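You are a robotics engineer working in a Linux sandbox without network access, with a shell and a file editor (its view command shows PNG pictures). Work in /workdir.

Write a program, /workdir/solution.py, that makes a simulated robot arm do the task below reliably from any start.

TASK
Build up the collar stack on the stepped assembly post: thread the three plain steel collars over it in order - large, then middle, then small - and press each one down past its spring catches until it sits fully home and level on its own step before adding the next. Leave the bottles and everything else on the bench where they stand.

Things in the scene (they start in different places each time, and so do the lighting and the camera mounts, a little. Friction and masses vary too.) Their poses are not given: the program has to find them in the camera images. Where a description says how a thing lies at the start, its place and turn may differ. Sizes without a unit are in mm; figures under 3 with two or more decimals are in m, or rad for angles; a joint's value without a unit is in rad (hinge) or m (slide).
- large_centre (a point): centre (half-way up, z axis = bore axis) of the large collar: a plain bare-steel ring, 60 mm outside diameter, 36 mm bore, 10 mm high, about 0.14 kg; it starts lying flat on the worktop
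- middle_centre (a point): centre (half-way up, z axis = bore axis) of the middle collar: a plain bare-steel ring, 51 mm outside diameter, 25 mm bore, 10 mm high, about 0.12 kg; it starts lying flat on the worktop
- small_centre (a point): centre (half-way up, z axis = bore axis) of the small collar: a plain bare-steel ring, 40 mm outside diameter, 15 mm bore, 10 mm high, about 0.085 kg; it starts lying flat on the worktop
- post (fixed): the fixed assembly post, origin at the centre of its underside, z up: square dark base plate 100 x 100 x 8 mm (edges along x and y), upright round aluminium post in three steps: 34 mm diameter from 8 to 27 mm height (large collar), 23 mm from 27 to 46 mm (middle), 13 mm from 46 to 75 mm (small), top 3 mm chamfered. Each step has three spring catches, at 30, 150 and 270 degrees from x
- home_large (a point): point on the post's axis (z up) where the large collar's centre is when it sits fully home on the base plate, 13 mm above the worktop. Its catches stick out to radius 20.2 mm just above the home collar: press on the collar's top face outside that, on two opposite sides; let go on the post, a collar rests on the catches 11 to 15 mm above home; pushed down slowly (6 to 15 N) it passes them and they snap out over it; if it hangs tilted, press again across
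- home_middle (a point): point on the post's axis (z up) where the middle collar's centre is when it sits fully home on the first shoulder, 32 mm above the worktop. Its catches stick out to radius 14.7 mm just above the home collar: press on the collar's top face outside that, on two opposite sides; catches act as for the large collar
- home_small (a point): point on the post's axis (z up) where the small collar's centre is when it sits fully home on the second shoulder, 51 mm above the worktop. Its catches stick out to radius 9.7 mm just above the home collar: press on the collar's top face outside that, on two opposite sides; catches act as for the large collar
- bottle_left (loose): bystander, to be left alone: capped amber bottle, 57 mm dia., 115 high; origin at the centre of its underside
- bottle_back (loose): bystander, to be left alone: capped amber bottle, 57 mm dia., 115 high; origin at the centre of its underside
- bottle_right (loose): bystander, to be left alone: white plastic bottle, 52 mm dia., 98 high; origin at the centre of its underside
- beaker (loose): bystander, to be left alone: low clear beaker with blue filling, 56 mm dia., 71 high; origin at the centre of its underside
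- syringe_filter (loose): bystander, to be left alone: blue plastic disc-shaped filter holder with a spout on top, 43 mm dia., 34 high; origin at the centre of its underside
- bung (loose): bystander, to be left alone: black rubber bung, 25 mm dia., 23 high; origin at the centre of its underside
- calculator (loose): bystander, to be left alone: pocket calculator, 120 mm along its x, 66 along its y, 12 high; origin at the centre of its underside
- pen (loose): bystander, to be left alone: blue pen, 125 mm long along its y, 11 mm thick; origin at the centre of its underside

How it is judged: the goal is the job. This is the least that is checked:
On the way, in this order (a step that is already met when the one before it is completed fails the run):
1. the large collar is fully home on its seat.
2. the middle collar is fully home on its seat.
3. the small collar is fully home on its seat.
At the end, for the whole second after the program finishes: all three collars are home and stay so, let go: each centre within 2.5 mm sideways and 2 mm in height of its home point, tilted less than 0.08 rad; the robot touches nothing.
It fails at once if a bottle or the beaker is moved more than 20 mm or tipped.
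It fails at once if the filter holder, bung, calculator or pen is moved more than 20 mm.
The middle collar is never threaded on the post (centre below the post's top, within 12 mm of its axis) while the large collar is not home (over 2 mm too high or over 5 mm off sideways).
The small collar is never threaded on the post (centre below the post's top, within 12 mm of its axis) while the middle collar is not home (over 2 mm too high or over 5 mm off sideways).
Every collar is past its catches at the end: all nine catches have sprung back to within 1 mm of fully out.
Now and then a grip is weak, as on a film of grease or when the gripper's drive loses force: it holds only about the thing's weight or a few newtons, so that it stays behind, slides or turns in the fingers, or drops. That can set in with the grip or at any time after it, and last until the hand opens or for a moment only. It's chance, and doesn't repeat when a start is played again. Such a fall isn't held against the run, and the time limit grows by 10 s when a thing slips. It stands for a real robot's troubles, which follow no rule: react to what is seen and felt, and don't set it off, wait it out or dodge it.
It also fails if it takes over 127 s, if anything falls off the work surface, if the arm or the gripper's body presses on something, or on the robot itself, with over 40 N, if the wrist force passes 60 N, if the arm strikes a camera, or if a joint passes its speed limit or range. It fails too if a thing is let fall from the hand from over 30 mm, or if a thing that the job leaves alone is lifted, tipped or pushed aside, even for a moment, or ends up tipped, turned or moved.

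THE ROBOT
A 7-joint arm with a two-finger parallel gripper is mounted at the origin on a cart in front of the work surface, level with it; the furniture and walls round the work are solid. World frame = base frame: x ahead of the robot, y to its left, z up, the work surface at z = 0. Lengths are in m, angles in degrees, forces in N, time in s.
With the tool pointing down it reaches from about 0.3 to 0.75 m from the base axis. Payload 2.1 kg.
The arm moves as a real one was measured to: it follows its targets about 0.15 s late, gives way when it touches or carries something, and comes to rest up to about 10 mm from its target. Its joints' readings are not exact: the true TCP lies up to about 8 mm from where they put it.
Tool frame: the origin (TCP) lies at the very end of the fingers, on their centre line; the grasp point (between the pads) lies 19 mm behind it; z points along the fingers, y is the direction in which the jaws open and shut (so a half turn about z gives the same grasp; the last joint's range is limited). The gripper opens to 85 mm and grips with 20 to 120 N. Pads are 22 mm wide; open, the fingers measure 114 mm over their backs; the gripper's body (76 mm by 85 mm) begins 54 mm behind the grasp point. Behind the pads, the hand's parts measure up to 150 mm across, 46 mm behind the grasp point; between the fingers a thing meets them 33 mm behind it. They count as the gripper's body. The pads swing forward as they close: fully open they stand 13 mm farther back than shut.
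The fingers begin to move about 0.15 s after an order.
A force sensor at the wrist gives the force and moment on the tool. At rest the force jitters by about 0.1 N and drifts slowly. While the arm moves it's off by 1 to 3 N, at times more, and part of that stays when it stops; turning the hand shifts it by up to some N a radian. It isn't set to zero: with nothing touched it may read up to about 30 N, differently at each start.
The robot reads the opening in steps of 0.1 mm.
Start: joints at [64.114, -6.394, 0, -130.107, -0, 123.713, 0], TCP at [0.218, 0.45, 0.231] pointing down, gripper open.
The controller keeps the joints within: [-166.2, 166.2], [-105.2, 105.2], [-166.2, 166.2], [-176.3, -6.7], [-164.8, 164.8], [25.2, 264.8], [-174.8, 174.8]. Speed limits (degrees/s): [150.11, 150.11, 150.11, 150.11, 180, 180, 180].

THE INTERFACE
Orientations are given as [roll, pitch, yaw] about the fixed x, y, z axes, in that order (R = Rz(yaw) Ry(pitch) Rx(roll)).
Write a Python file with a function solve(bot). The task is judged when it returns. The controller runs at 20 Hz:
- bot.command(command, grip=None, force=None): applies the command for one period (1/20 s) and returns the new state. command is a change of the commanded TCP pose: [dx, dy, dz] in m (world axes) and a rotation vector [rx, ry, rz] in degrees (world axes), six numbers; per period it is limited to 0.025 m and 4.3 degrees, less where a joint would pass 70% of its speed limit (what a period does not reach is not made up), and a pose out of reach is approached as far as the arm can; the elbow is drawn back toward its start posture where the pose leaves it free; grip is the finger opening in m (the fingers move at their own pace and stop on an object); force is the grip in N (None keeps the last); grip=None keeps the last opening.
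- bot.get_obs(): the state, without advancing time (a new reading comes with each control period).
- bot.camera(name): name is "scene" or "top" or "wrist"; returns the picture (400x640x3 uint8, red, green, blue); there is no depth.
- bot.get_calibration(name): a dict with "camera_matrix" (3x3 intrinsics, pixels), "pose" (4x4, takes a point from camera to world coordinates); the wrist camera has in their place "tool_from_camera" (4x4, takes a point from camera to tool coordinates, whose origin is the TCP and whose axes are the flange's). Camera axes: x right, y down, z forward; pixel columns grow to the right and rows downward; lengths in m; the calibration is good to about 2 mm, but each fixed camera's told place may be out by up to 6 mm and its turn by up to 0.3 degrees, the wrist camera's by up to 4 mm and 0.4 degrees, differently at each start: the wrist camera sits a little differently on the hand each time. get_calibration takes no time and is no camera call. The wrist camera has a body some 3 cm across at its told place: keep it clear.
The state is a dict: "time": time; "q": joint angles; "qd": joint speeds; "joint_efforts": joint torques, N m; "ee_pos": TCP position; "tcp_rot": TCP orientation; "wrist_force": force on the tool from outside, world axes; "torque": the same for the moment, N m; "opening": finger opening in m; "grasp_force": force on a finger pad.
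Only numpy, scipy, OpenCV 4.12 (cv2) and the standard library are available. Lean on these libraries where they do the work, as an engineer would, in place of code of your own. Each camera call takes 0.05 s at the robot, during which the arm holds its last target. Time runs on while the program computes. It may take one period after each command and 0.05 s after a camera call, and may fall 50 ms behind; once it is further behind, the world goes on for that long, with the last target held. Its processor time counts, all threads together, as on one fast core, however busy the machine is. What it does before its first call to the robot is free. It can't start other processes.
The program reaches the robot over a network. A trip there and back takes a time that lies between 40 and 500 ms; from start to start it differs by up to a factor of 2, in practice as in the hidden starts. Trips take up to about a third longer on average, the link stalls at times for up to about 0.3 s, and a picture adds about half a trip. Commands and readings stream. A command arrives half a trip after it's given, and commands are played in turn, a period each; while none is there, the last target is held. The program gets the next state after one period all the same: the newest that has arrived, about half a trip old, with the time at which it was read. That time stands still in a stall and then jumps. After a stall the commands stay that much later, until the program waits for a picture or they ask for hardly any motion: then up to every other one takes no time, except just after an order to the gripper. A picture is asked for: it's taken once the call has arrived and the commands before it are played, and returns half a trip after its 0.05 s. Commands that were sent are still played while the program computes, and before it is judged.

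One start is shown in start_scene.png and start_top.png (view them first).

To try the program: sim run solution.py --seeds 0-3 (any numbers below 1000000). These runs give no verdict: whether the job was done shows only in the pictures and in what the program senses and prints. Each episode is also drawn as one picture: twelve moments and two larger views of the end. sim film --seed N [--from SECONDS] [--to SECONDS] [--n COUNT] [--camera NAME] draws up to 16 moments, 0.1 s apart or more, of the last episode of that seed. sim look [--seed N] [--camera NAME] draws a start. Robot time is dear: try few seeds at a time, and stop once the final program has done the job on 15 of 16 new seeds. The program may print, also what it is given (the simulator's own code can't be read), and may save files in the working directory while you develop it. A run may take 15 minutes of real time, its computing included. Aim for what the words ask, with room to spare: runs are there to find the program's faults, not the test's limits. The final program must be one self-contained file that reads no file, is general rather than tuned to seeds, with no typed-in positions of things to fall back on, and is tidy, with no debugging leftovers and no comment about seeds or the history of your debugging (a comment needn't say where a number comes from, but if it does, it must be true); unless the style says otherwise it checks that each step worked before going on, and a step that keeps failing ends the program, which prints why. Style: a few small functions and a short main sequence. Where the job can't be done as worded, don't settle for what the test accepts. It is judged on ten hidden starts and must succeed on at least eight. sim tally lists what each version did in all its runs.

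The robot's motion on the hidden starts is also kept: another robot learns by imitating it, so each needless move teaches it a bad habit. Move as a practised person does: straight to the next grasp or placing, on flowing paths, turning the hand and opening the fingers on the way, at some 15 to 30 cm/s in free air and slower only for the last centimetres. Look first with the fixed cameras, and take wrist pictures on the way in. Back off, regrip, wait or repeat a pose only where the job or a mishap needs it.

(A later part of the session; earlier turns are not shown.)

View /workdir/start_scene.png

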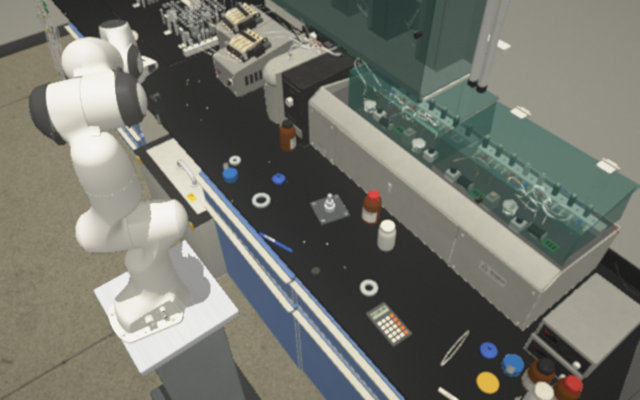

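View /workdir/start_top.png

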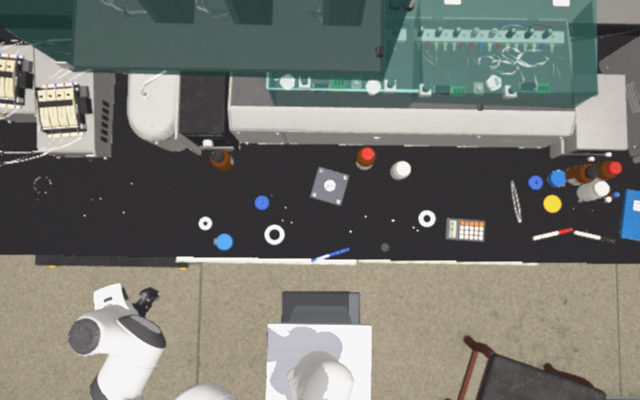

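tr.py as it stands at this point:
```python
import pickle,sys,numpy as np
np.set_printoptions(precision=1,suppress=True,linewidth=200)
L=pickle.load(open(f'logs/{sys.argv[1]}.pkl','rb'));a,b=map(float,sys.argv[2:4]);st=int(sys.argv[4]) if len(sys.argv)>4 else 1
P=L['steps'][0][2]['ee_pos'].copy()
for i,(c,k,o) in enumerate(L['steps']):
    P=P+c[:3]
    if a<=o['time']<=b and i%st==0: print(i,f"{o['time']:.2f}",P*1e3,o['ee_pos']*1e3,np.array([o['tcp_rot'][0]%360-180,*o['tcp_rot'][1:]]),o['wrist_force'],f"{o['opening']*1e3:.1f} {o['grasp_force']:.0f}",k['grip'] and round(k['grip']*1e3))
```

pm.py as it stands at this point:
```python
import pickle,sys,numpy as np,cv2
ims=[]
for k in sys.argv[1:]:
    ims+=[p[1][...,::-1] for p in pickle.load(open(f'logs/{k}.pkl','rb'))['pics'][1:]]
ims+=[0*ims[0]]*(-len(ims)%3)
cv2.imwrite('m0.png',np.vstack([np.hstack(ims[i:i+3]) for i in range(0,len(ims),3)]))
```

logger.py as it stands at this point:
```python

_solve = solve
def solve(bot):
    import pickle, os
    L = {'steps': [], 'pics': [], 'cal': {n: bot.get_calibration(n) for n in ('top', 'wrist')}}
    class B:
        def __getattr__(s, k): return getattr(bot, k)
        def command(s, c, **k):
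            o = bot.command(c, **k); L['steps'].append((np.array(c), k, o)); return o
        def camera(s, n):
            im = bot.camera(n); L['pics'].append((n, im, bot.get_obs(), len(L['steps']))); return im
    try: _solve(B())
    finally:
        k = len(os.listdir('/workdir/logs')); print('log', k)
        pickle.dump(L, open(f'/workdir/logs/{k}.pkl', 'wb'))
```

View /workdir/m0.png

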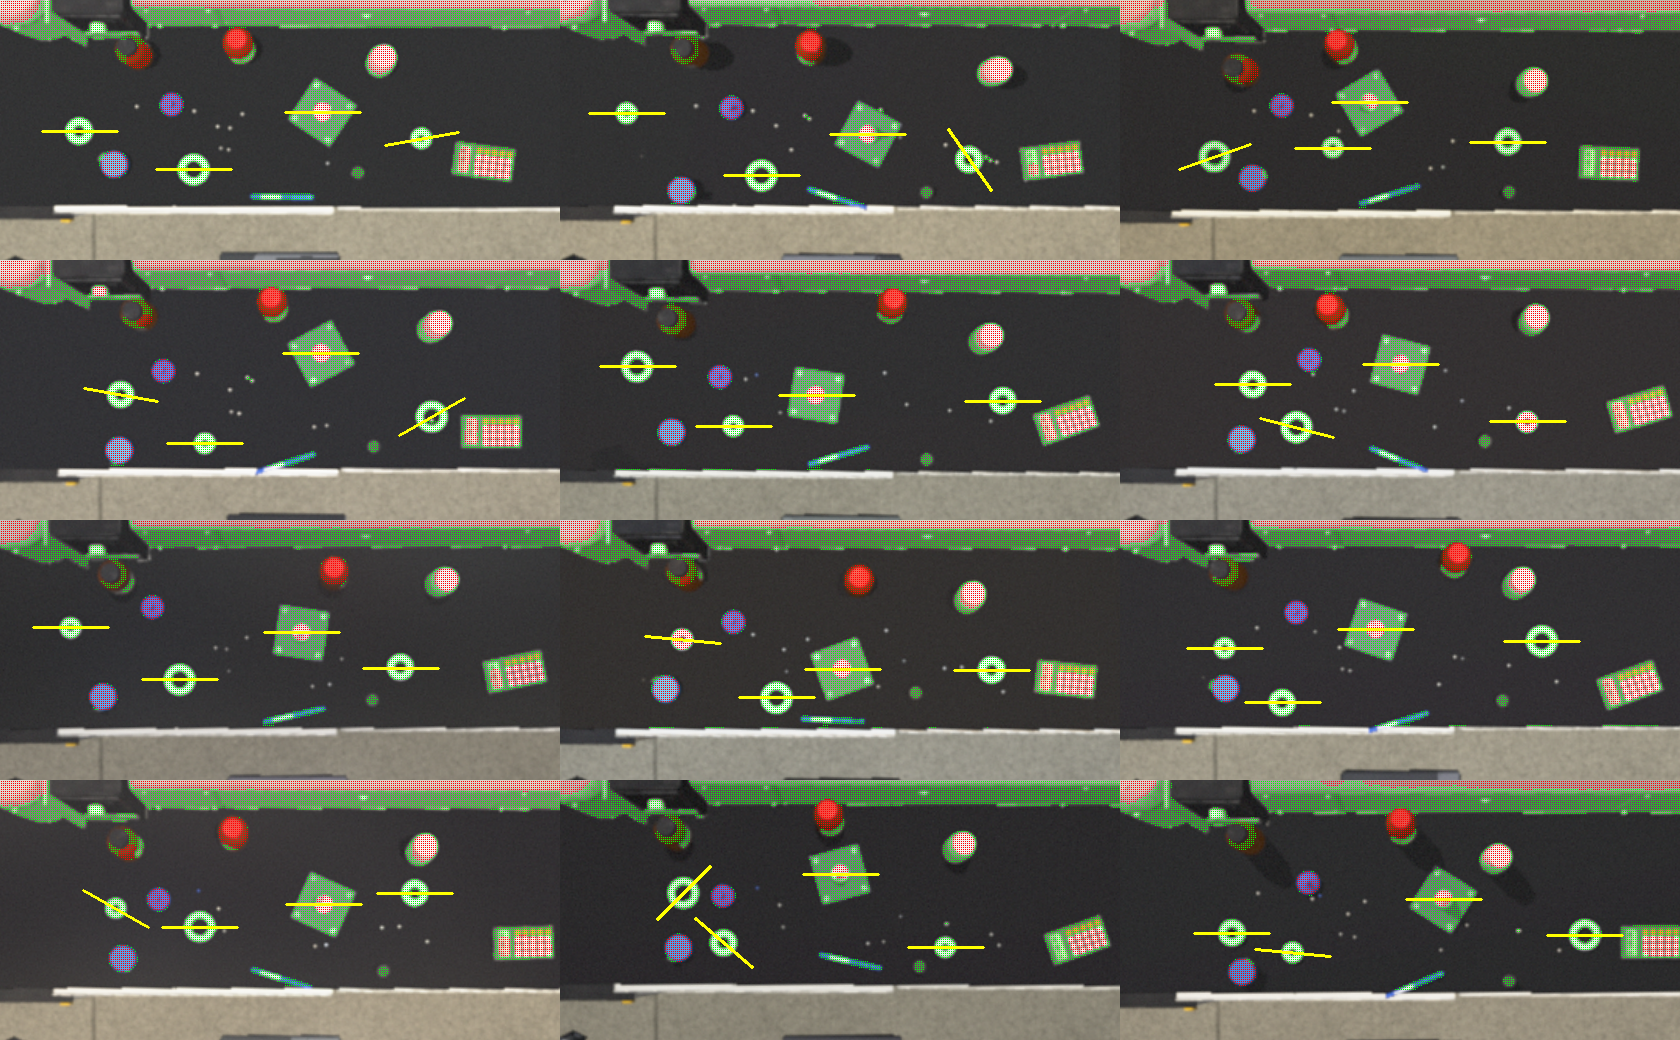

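```bash
cd /workdir; cat > gm.py <<'E'
import pickle,sys,numpy as np,cv2
ims=[]
for k in sys.argv[1:]:
    for n,im,o,i in pickle.load(open(f'logs/{k}.pkl','rb'))['pics']:
        if n=='wrist' and o['grasp_force']>5 and o['ee_pos'][2]<.03:
            im=cv2.resize(im[190:400,140:380,::-1],None,fx=1.5,fy=1.5);cv2.putText(im,f"{k} {o['time']:.1f}",(3,15),0,.5,(0,255,255));ims.append(im)
ims+=[0*ims[0]]*(-len(ims)%5)
cv2.imwrite('m0.png',np.vstack([np.hstack(ims[i:i+5]) for i in range(0,len(ims),5)]))
E
python3 gm.py 3 4 5; python3 - <<'E'
import pickle,numpy as np
for k in (2,3,4,5):
    S=pickle.load(open(f'/workdir/logs/{k}.pkl','rb'))['steps'];f0=S[0][2]['wrist_force']
    print(k,[(round(o['time'],2),round(float(np.linalg.norm(o['wrist_force']-f0)))) for c,_,o in S if np.linalg.norm(o['wrist_force']-f0)>31])
E
python3 tr.py 5 58.6 61.5 3;python3 tr.py 5 79.6 82.3 2; python3 tr.py 5 42.8 45.6 2
```

View /workdir/m0.png

```text
2 [(12.4, 92), (27.16, 31), (27.2, 32), (37.52, 42)]
3 [(13.67, 31), (49.96, 31), (50.02, 31), (50.08, 31), (50.12, 31), (50.17, 31), (50.23, 31), (55.59, 31), (55.63, 32)]
4 [(42.11, 36)]
5 [(67.61, 37), (67.65, 44), (67.7, 51), (67.75, 55), (81.8, 31), (81.85, 34), (81.9, 35), (81.93, 33), (87.23, 31), (87.27, 32), (87.3, 33), (87.35, 33), (100.3, 31), (100.33, 32)]
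1017 58.60 [510.  -67.9  55.4] [503.2 -64.3  70.9] [0.2 0.2 0.2] [ -0.2  -2.7 -12.1] 47.3 82 37
1020 58.73 [510.8 -65.4  51.7] [503.5 -64.6  62.9] [0.2 0.2 0.3] [ -1.1  -3.1 -12.1] 47.3 82 37
1023 58.90 [511.1 -64.5  48. ] [504.  -64.3  58.3] [0.1 0.1 0.2] [ -1.   -2.6 -11.9] 47.3 82 37
1026 59.05 [511.2 -64.5  44.2] [504.3 -64.3  56. ] [0.1 0.1 0.1] [ -0.7  -2.7 -11.8] 47.3 82 37
1029 59.17 [511.3 -64.7  43.2] [504.4 -64.2  53.2] [0.1 0.  0.1] [ -1.1  -2.5 -11.8] 47.3 82 37
1032 59.33 [511.3 -64.8  42.4] [504.4 -64.2  48.9] [0.2 0.  0. ] [ -1.1  -3.2 -11.6] 47.3 82 37
1035 59.51 [511.3 -64.9  40.1] [505.1 -64.4  48. ] [ 0.2 -0.1 -0. ] [-1.9 -2.7 -6.9] 47.3 83 37
1038 59.65 [511.1 -65.   40.1] [505.1 -64.4  48. ] [ 0.2 -0.1 -0. ] [-1.9 -2.7 -6.6] 47.3 83 37
1041 59.78 [510.9 -65.   42.1] [505.1 -64.4  47.9] [ 0.1 -0.1  0. ] [-2.  -2.5 -5.3] 47.3 83 37
1044 59.95 [510.9 -65.   42. ] [505.1 -64.4  47.9] [ 0.1 -0.1  0. ] [-2.5 -2.2 -3.8] 47.3 83 37
1047 60.08 [511.  -64.9  42. ] [505.1 -64.4  47.9] [ 0.  -0.1  0.1] [-2.7 -2.1 -3.2] 47.3 83 37
1050 60.23 [510.9 -64.9  42. ] [505.1 -64.4  47.8] [ 0.  -0.1  0.1] [-2.8 -2.1 -2.8] 47.3 83 37
1053 60.40 [510.5 -64.8  42. ] [505.2 -64.4  47.9] [ 0.  -0.1  0.1] [-2.8 -2.1 -2.7] 47.3 83 37
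1056 60.56 [509.8 -64.8  42. ] [505.2 -64.5  47.8] [ 0.  -0.1  0.1] [-2.9 -2.2 -2.6] 47.3 83 37
1059 60.67 [509.3 -64.9  42. ] [505.2 -64.4  47.8] [ 0.  -0.1  0.1] [-2.9 -2.2 -2.4] 47.3 83 37
1062 60.86 [508.9 -65.1  41.9] [505.2 -64.4  47.8] [ 0.  -0.1  0.1] [-3.  -2.2 -2. ] 47.3 83 37
1065 61.01 [508.8 -65.5  41.9] [505.2 -64.4  47.8] [ 0.  -0.1  0.1] [-3.  -2.1 -1.6] 47.3 83 37
1068 61.16 [508.8 -65.8  41.9] [505.2 -64.4  47.8] [ 0.  -0.1  0.1] [-3.1 -2.  -1.3] 47.3 83 37
1071 61.30 [509.7 -66.2  41.9] [505.2 -64.4  47.8] [ 0.1 -0.1  0.1] [-3.  -1.8 -1. ] 47.3 83 37
1074 61.46 [510.8 -66.3  41.8] [505.2 -64.5  47.7] [ 0.1 -0.1  0.1] [-3.  -1.6 -1. ] 47.3 83 37
1412 79.68 [505.3 -67.9  57. ] [498.4 -65.1  70. ] [0.2 0.4 0.1] [ -0.5  -2.6 -12.7] 46.8 82 37
1414 79.75 [505.6 -67.2  54.5] [498.6 -65.1  66.2] [0.2 0.4 0.1] [  0.3  -2.5 -11. ] 46.8 82 37
1416 79.87 [506. -66.  52.] [500.3 -64.8  63.3] [0.1 0.1 0. ] [ -0.1  -2.8 -11.5] 46.8 82 37
1418 79.97 [506.3 -65.4  49.5] [500.6 -64.6  61.9] [0.1 0.  0.1] [ -0.1  -2.9 -11.4] 46.8 82 37
1420 80.09 [506.5 -65.1  47. ] [500.7 -64.6  59.5] [0.1 0.  0.1] [  0.2  -2.4 -11.8] 46.8 82 37
1422 80.20 [506.7 -64.6  46.5] [500.7 -64.5  56.7] [0.1 0.  0. ] [ -0.4  -2.8 -11.6] 46.8 82 37
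1424 80.24 [506.9 -64.6  46.5] [500.7 -64.4  55.6] [0.1 0.  0. ] [ -0.3  -3.  -11.8] 46.8 82 37
1426 80.39 [507.1 -64.6  46.3] [500.4 -64.3  51.4] [0.2 0.1 0. ] [ -0.8  -3.  -11.8] 46.8 82 37
1428 80.49 [506.6 -64.5  43.8] [500.7 -64.5  50.5] [0.2 0.  0. ] [-1.  -3.  -7.3] 46.8 83 37
1430 80.59 [505.3 -64.3  41.3] [500.8 -64.5  50.5] [0.1 0.  0. ] [-1.5 -2.7 -7.7] 46.8 83 37
1432 80.68 [503.9 -64.1  38.8] [500.8 -64.5  50.5] [0.1 0.  0. ] [-1.6 -2.7 -7.4] 46.8 83 37
1434 80.76 [503.1 -64.1  36.3] [500.8 -64.5  50.5] [0.1 0.  0. ] [-1.7 -2.6 -7.4] 46.8 83 37
1436 80.89 [502.8 -64.   33.8] [500.8 -64.6  50.4] [0.1 0.  0. ] [-2.3 -2.5 -4.5] 46.8 83 37
1438 80.97 [502.7 -64.1  31.3] [500.7 -64.5  50.3] [0.1 0.  0. ] [-2.7 -2.5 -2.6] 46.8 83 37
1440 81.05 [503.1 -64.2  28.8] [500.7 -64.5  50.2] [ 0.1 -0.   0.1] [-4.1 -2.4  2.3] 46.8 84 37
1442 81.17 [504.  -64.3  26.2] [500.6 -64.5  49.9] [ 0.  -0.1  0.1] [-5.5 -2.3  7.8] 46.8 84 37
1444 81.28 [504.6 -64.4  23.7] [500.8 -64.5  49.8] [-0.  -0.1  0.1] [-6.3 -2.  11.4] 46.8 85 37
1446 81.38 [504.8 -64.5  21.1] [500.9 -64.5  49.7] [-0.1 -0.2  0.1] [-6.9 -1.8 13.8] 46.8 85 37
1448 81.49 [504.9 -64.6  18.6] [501.  -64.5  49.7] [-0.1 -0.2  0.1] [-7.3 -1.7 15.6] 46.8 85 37
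1450 81.58 [504.9 -64.6  22.5] [501.1 -64.6  49.7] [-0.1 -0.2  0.1] [-7.3 -1.7 16.1] 46.8 85 37
1452 81.69 [505.  -64.6  33. ] [501.1 -64.5  49.6] [-0.2 -0.2  0.2] [-7.9 -1.5 18.2] 46.8 86 37
1454 81.80 [504.9 -64.4  43.4] [501.2 -64.6  49.5] [-0.2 -0.3  0.2] [-8.  -1.7 19.7] 46.8 86 37
1456 81.90 [499.  -63.8  52.1] [501.3 -64.5  49.5] [-0.2 -0.3  0.2] [-9.3 -1.5 23. ] 46.8 86 63
1458 81.98 [496.8 -63.5  53.1] [501.5 -64.6  49.6] [-0.2 -0.4  0.2] [-7.5 -1.8 17.4] 46.8 86 63
1460 82.09 [496.4 -63.4  52.8] [501.8 -64.7  50. ] [-0.2 -0.4  0.1] [-4.9 -2.   6.1] 46.8 84 63
1462 82.15 [496.2 -63.4  53. ] [502.1 -64.7  50.3] [-0.1 -0.5  0.1] [-3.2 -2.5 -0.2] 46.8 84 63
1464 82.28 [495.  -63.2  56.3] [502.4 -64.8  50.6] [-0.1 -0.5  0.1] [ -0.1  -3.  -11.1] 48.4 43 63
730 42.84 [509.5 -62.6  41.4] [504.6 -58.6  55.9] [-0.  -0.1 -0. ] [ -0.7  -2.9 -11. ] 55.6 85 46
732 42.92 [509.8 -62.6  38.9] [503.7 -59.2  54.1] [-0.   0.  -0.1] [ -0.5  -3.  -11.2] 55.6 85 46
734 43.00 [510.  -62.8  36.4] [503.1 -60.   50.7] [-0.1  0.2 -0.1] [ -0.7  -3.3 -11.4] 55.6 85 46
736 43.13 [510.4 -62.8  33.8] [502.9 -60.4  44.8] [-0.1  0.2 -0.2] [ -0.8  -3.2 -11.2] 55.6 85 46
738 43.24 [510.8 -62.8  31.3] [503.1 -60.4  41.5] [-0.2  0.1 -0.1] [ -0.6  -2.9 -11.7] 55.6 85 46
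740 43.33 [511.  -62.8  28.8] [503.1 -60.2  39.7] [-0.2  0.1 -0.1] [ -0.9  -2.9 -11.5] 55.6 85 46
742 43.42 [511.2 -62.8  28.5] [503.2 -60.3  37.9] [-0.2  0.1 -0.1] [ -0.4  -2.6 -11.5] 55.6 85 46
744 43.54 [511.2 -62.8  28.5] [503.2 -60.4  35.2] [-0.1  0.1 -0.2] [ -0.8  -3.  -11.1] 55.6 85 46
746 43.64 [511.3 -62.8  26.2] [503.2 -60.4  32.7] [-0.1  0.1 -0.2] [ -0.6  -2.9 -11.3] 55.6 85 46
748 43.75 [510.9 -62.7  23.6] [503.4 -60.4  30.3] [-0.1  0.1 -0.2] [ -0.7  -3.  -11.7] 55.6 85 46
750 43.80 [509.8 -62.6  21.2] [503.6 -60.3  29.6] [-0.1  0.1 -0.2] [ -0.6  -2.8 -11.8] 55.6 85 46
752 43.80 [509.4 -62.5  18.7] [503.6 -60.3  29.6] [-0.1  0.1 -0.2] [ -0.6  -2.8 -11.8] 55.6 85 46
754 44.04 [508.8 -62.4  16.2] [504.3 -60.2  28.1] [-0.   0.  -0.2] [ -0.8  -3.1 -11.3] 55.6 85 46
756 44.15 [508.5 -62.3  13.8] [505.1 -60.4  26.7] [-0.1 -0.1 -0.2] [ -0.   -3.1 -10.6] 55.6 85 46
758 44.24 [508.6 -62.3  11.2] [505.5 -60.3  25.8] [-0.1 -0.2 -0.2] [  0.2  -2.7 -11. ] 55.6 85 46
760 44.27 [509.  -62.3   8.7] [505.6 -60.2  25.4] [-0.1 -0.2 -0.2] [  0.3  -2.6 -10.6] 55.6 85 46
762 44.43 [509.7 -62.3   6.1] [506.3 -60.   23.3] [-0.1 -0.4 -0.1] [-0.9 -2.6 -5.7] 55.6 85 46
764 44.49 [510.3 -62.3   3.5] [506.3 -60.   23.2] [-0.  -0.4 -0.2] [-0.7 -2.7 -5.6] 55.6 85 46
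766 44.63 [510.5 -62.3   1. ] [506.3 -60.1  22.9] [-0.  -0.4 -0.2] [-1.7 -2.7 -2.2] 55.6 86 46
768 44.73 [510.6 -62.3  -1.5] [506.4 -60.   22.6] [ 0.  -0.5 -0.2] [-2.1 -2.3  0.2] 55.6 86 46
770 44.85 [510.6 -62.3  -4. ] [506.5 -59.9  22.2] [ 0.  -0.5 -0.2] [-2.6 -2.2  2.1] 55.6 86 46
772 44.92 [510.7 -62.2  -6.6] [506.5 -59.8  21.7] [ 0.1 -0.5 -0.1] [-3.2 -2.4  4.5] 55.6 86 46
774 45.02 [510.7 -62.2  -9.1] [506.5 -59.7  21. ] [ 0.1 -0.5 -0.1] [-1.1 -2.9 -6.1] 55.6 85 46
776 45.15 [510.7 -62.1 -11.6] [505.8 -59.5  11.2] [-0.  -0.5 -0.1] [ 1.1 -2.4 -9.1] 55.6 85 46
778 45.24 [510.7 -62.1  -9.4] [507.8 -59.9   9. ] [-0.1 -0.7 -0. ] [-3.5 -0.9  4.6] 55.6 87 46
780 45.33 [510.2 -62.1  -2.4] [507.8 -59.9   9. ] [-0.1 -0.7 -0. ] [-3.8 -1.6  4.1] 55.6 87 46
782 45.42 [506.2 -61.6   5.1] [507.8 -59.9   9. ] [-0.1 -0.7 -0. ] [-3.9 -1.8  5.1] 55.6 87 46
784 45.49 [500.8 -60.8  12.9] [507.8 -59.9   8.9] [-0.1 -0.7  0. ] [-4.3 -1.6  6.7] 55.6 87 72
```

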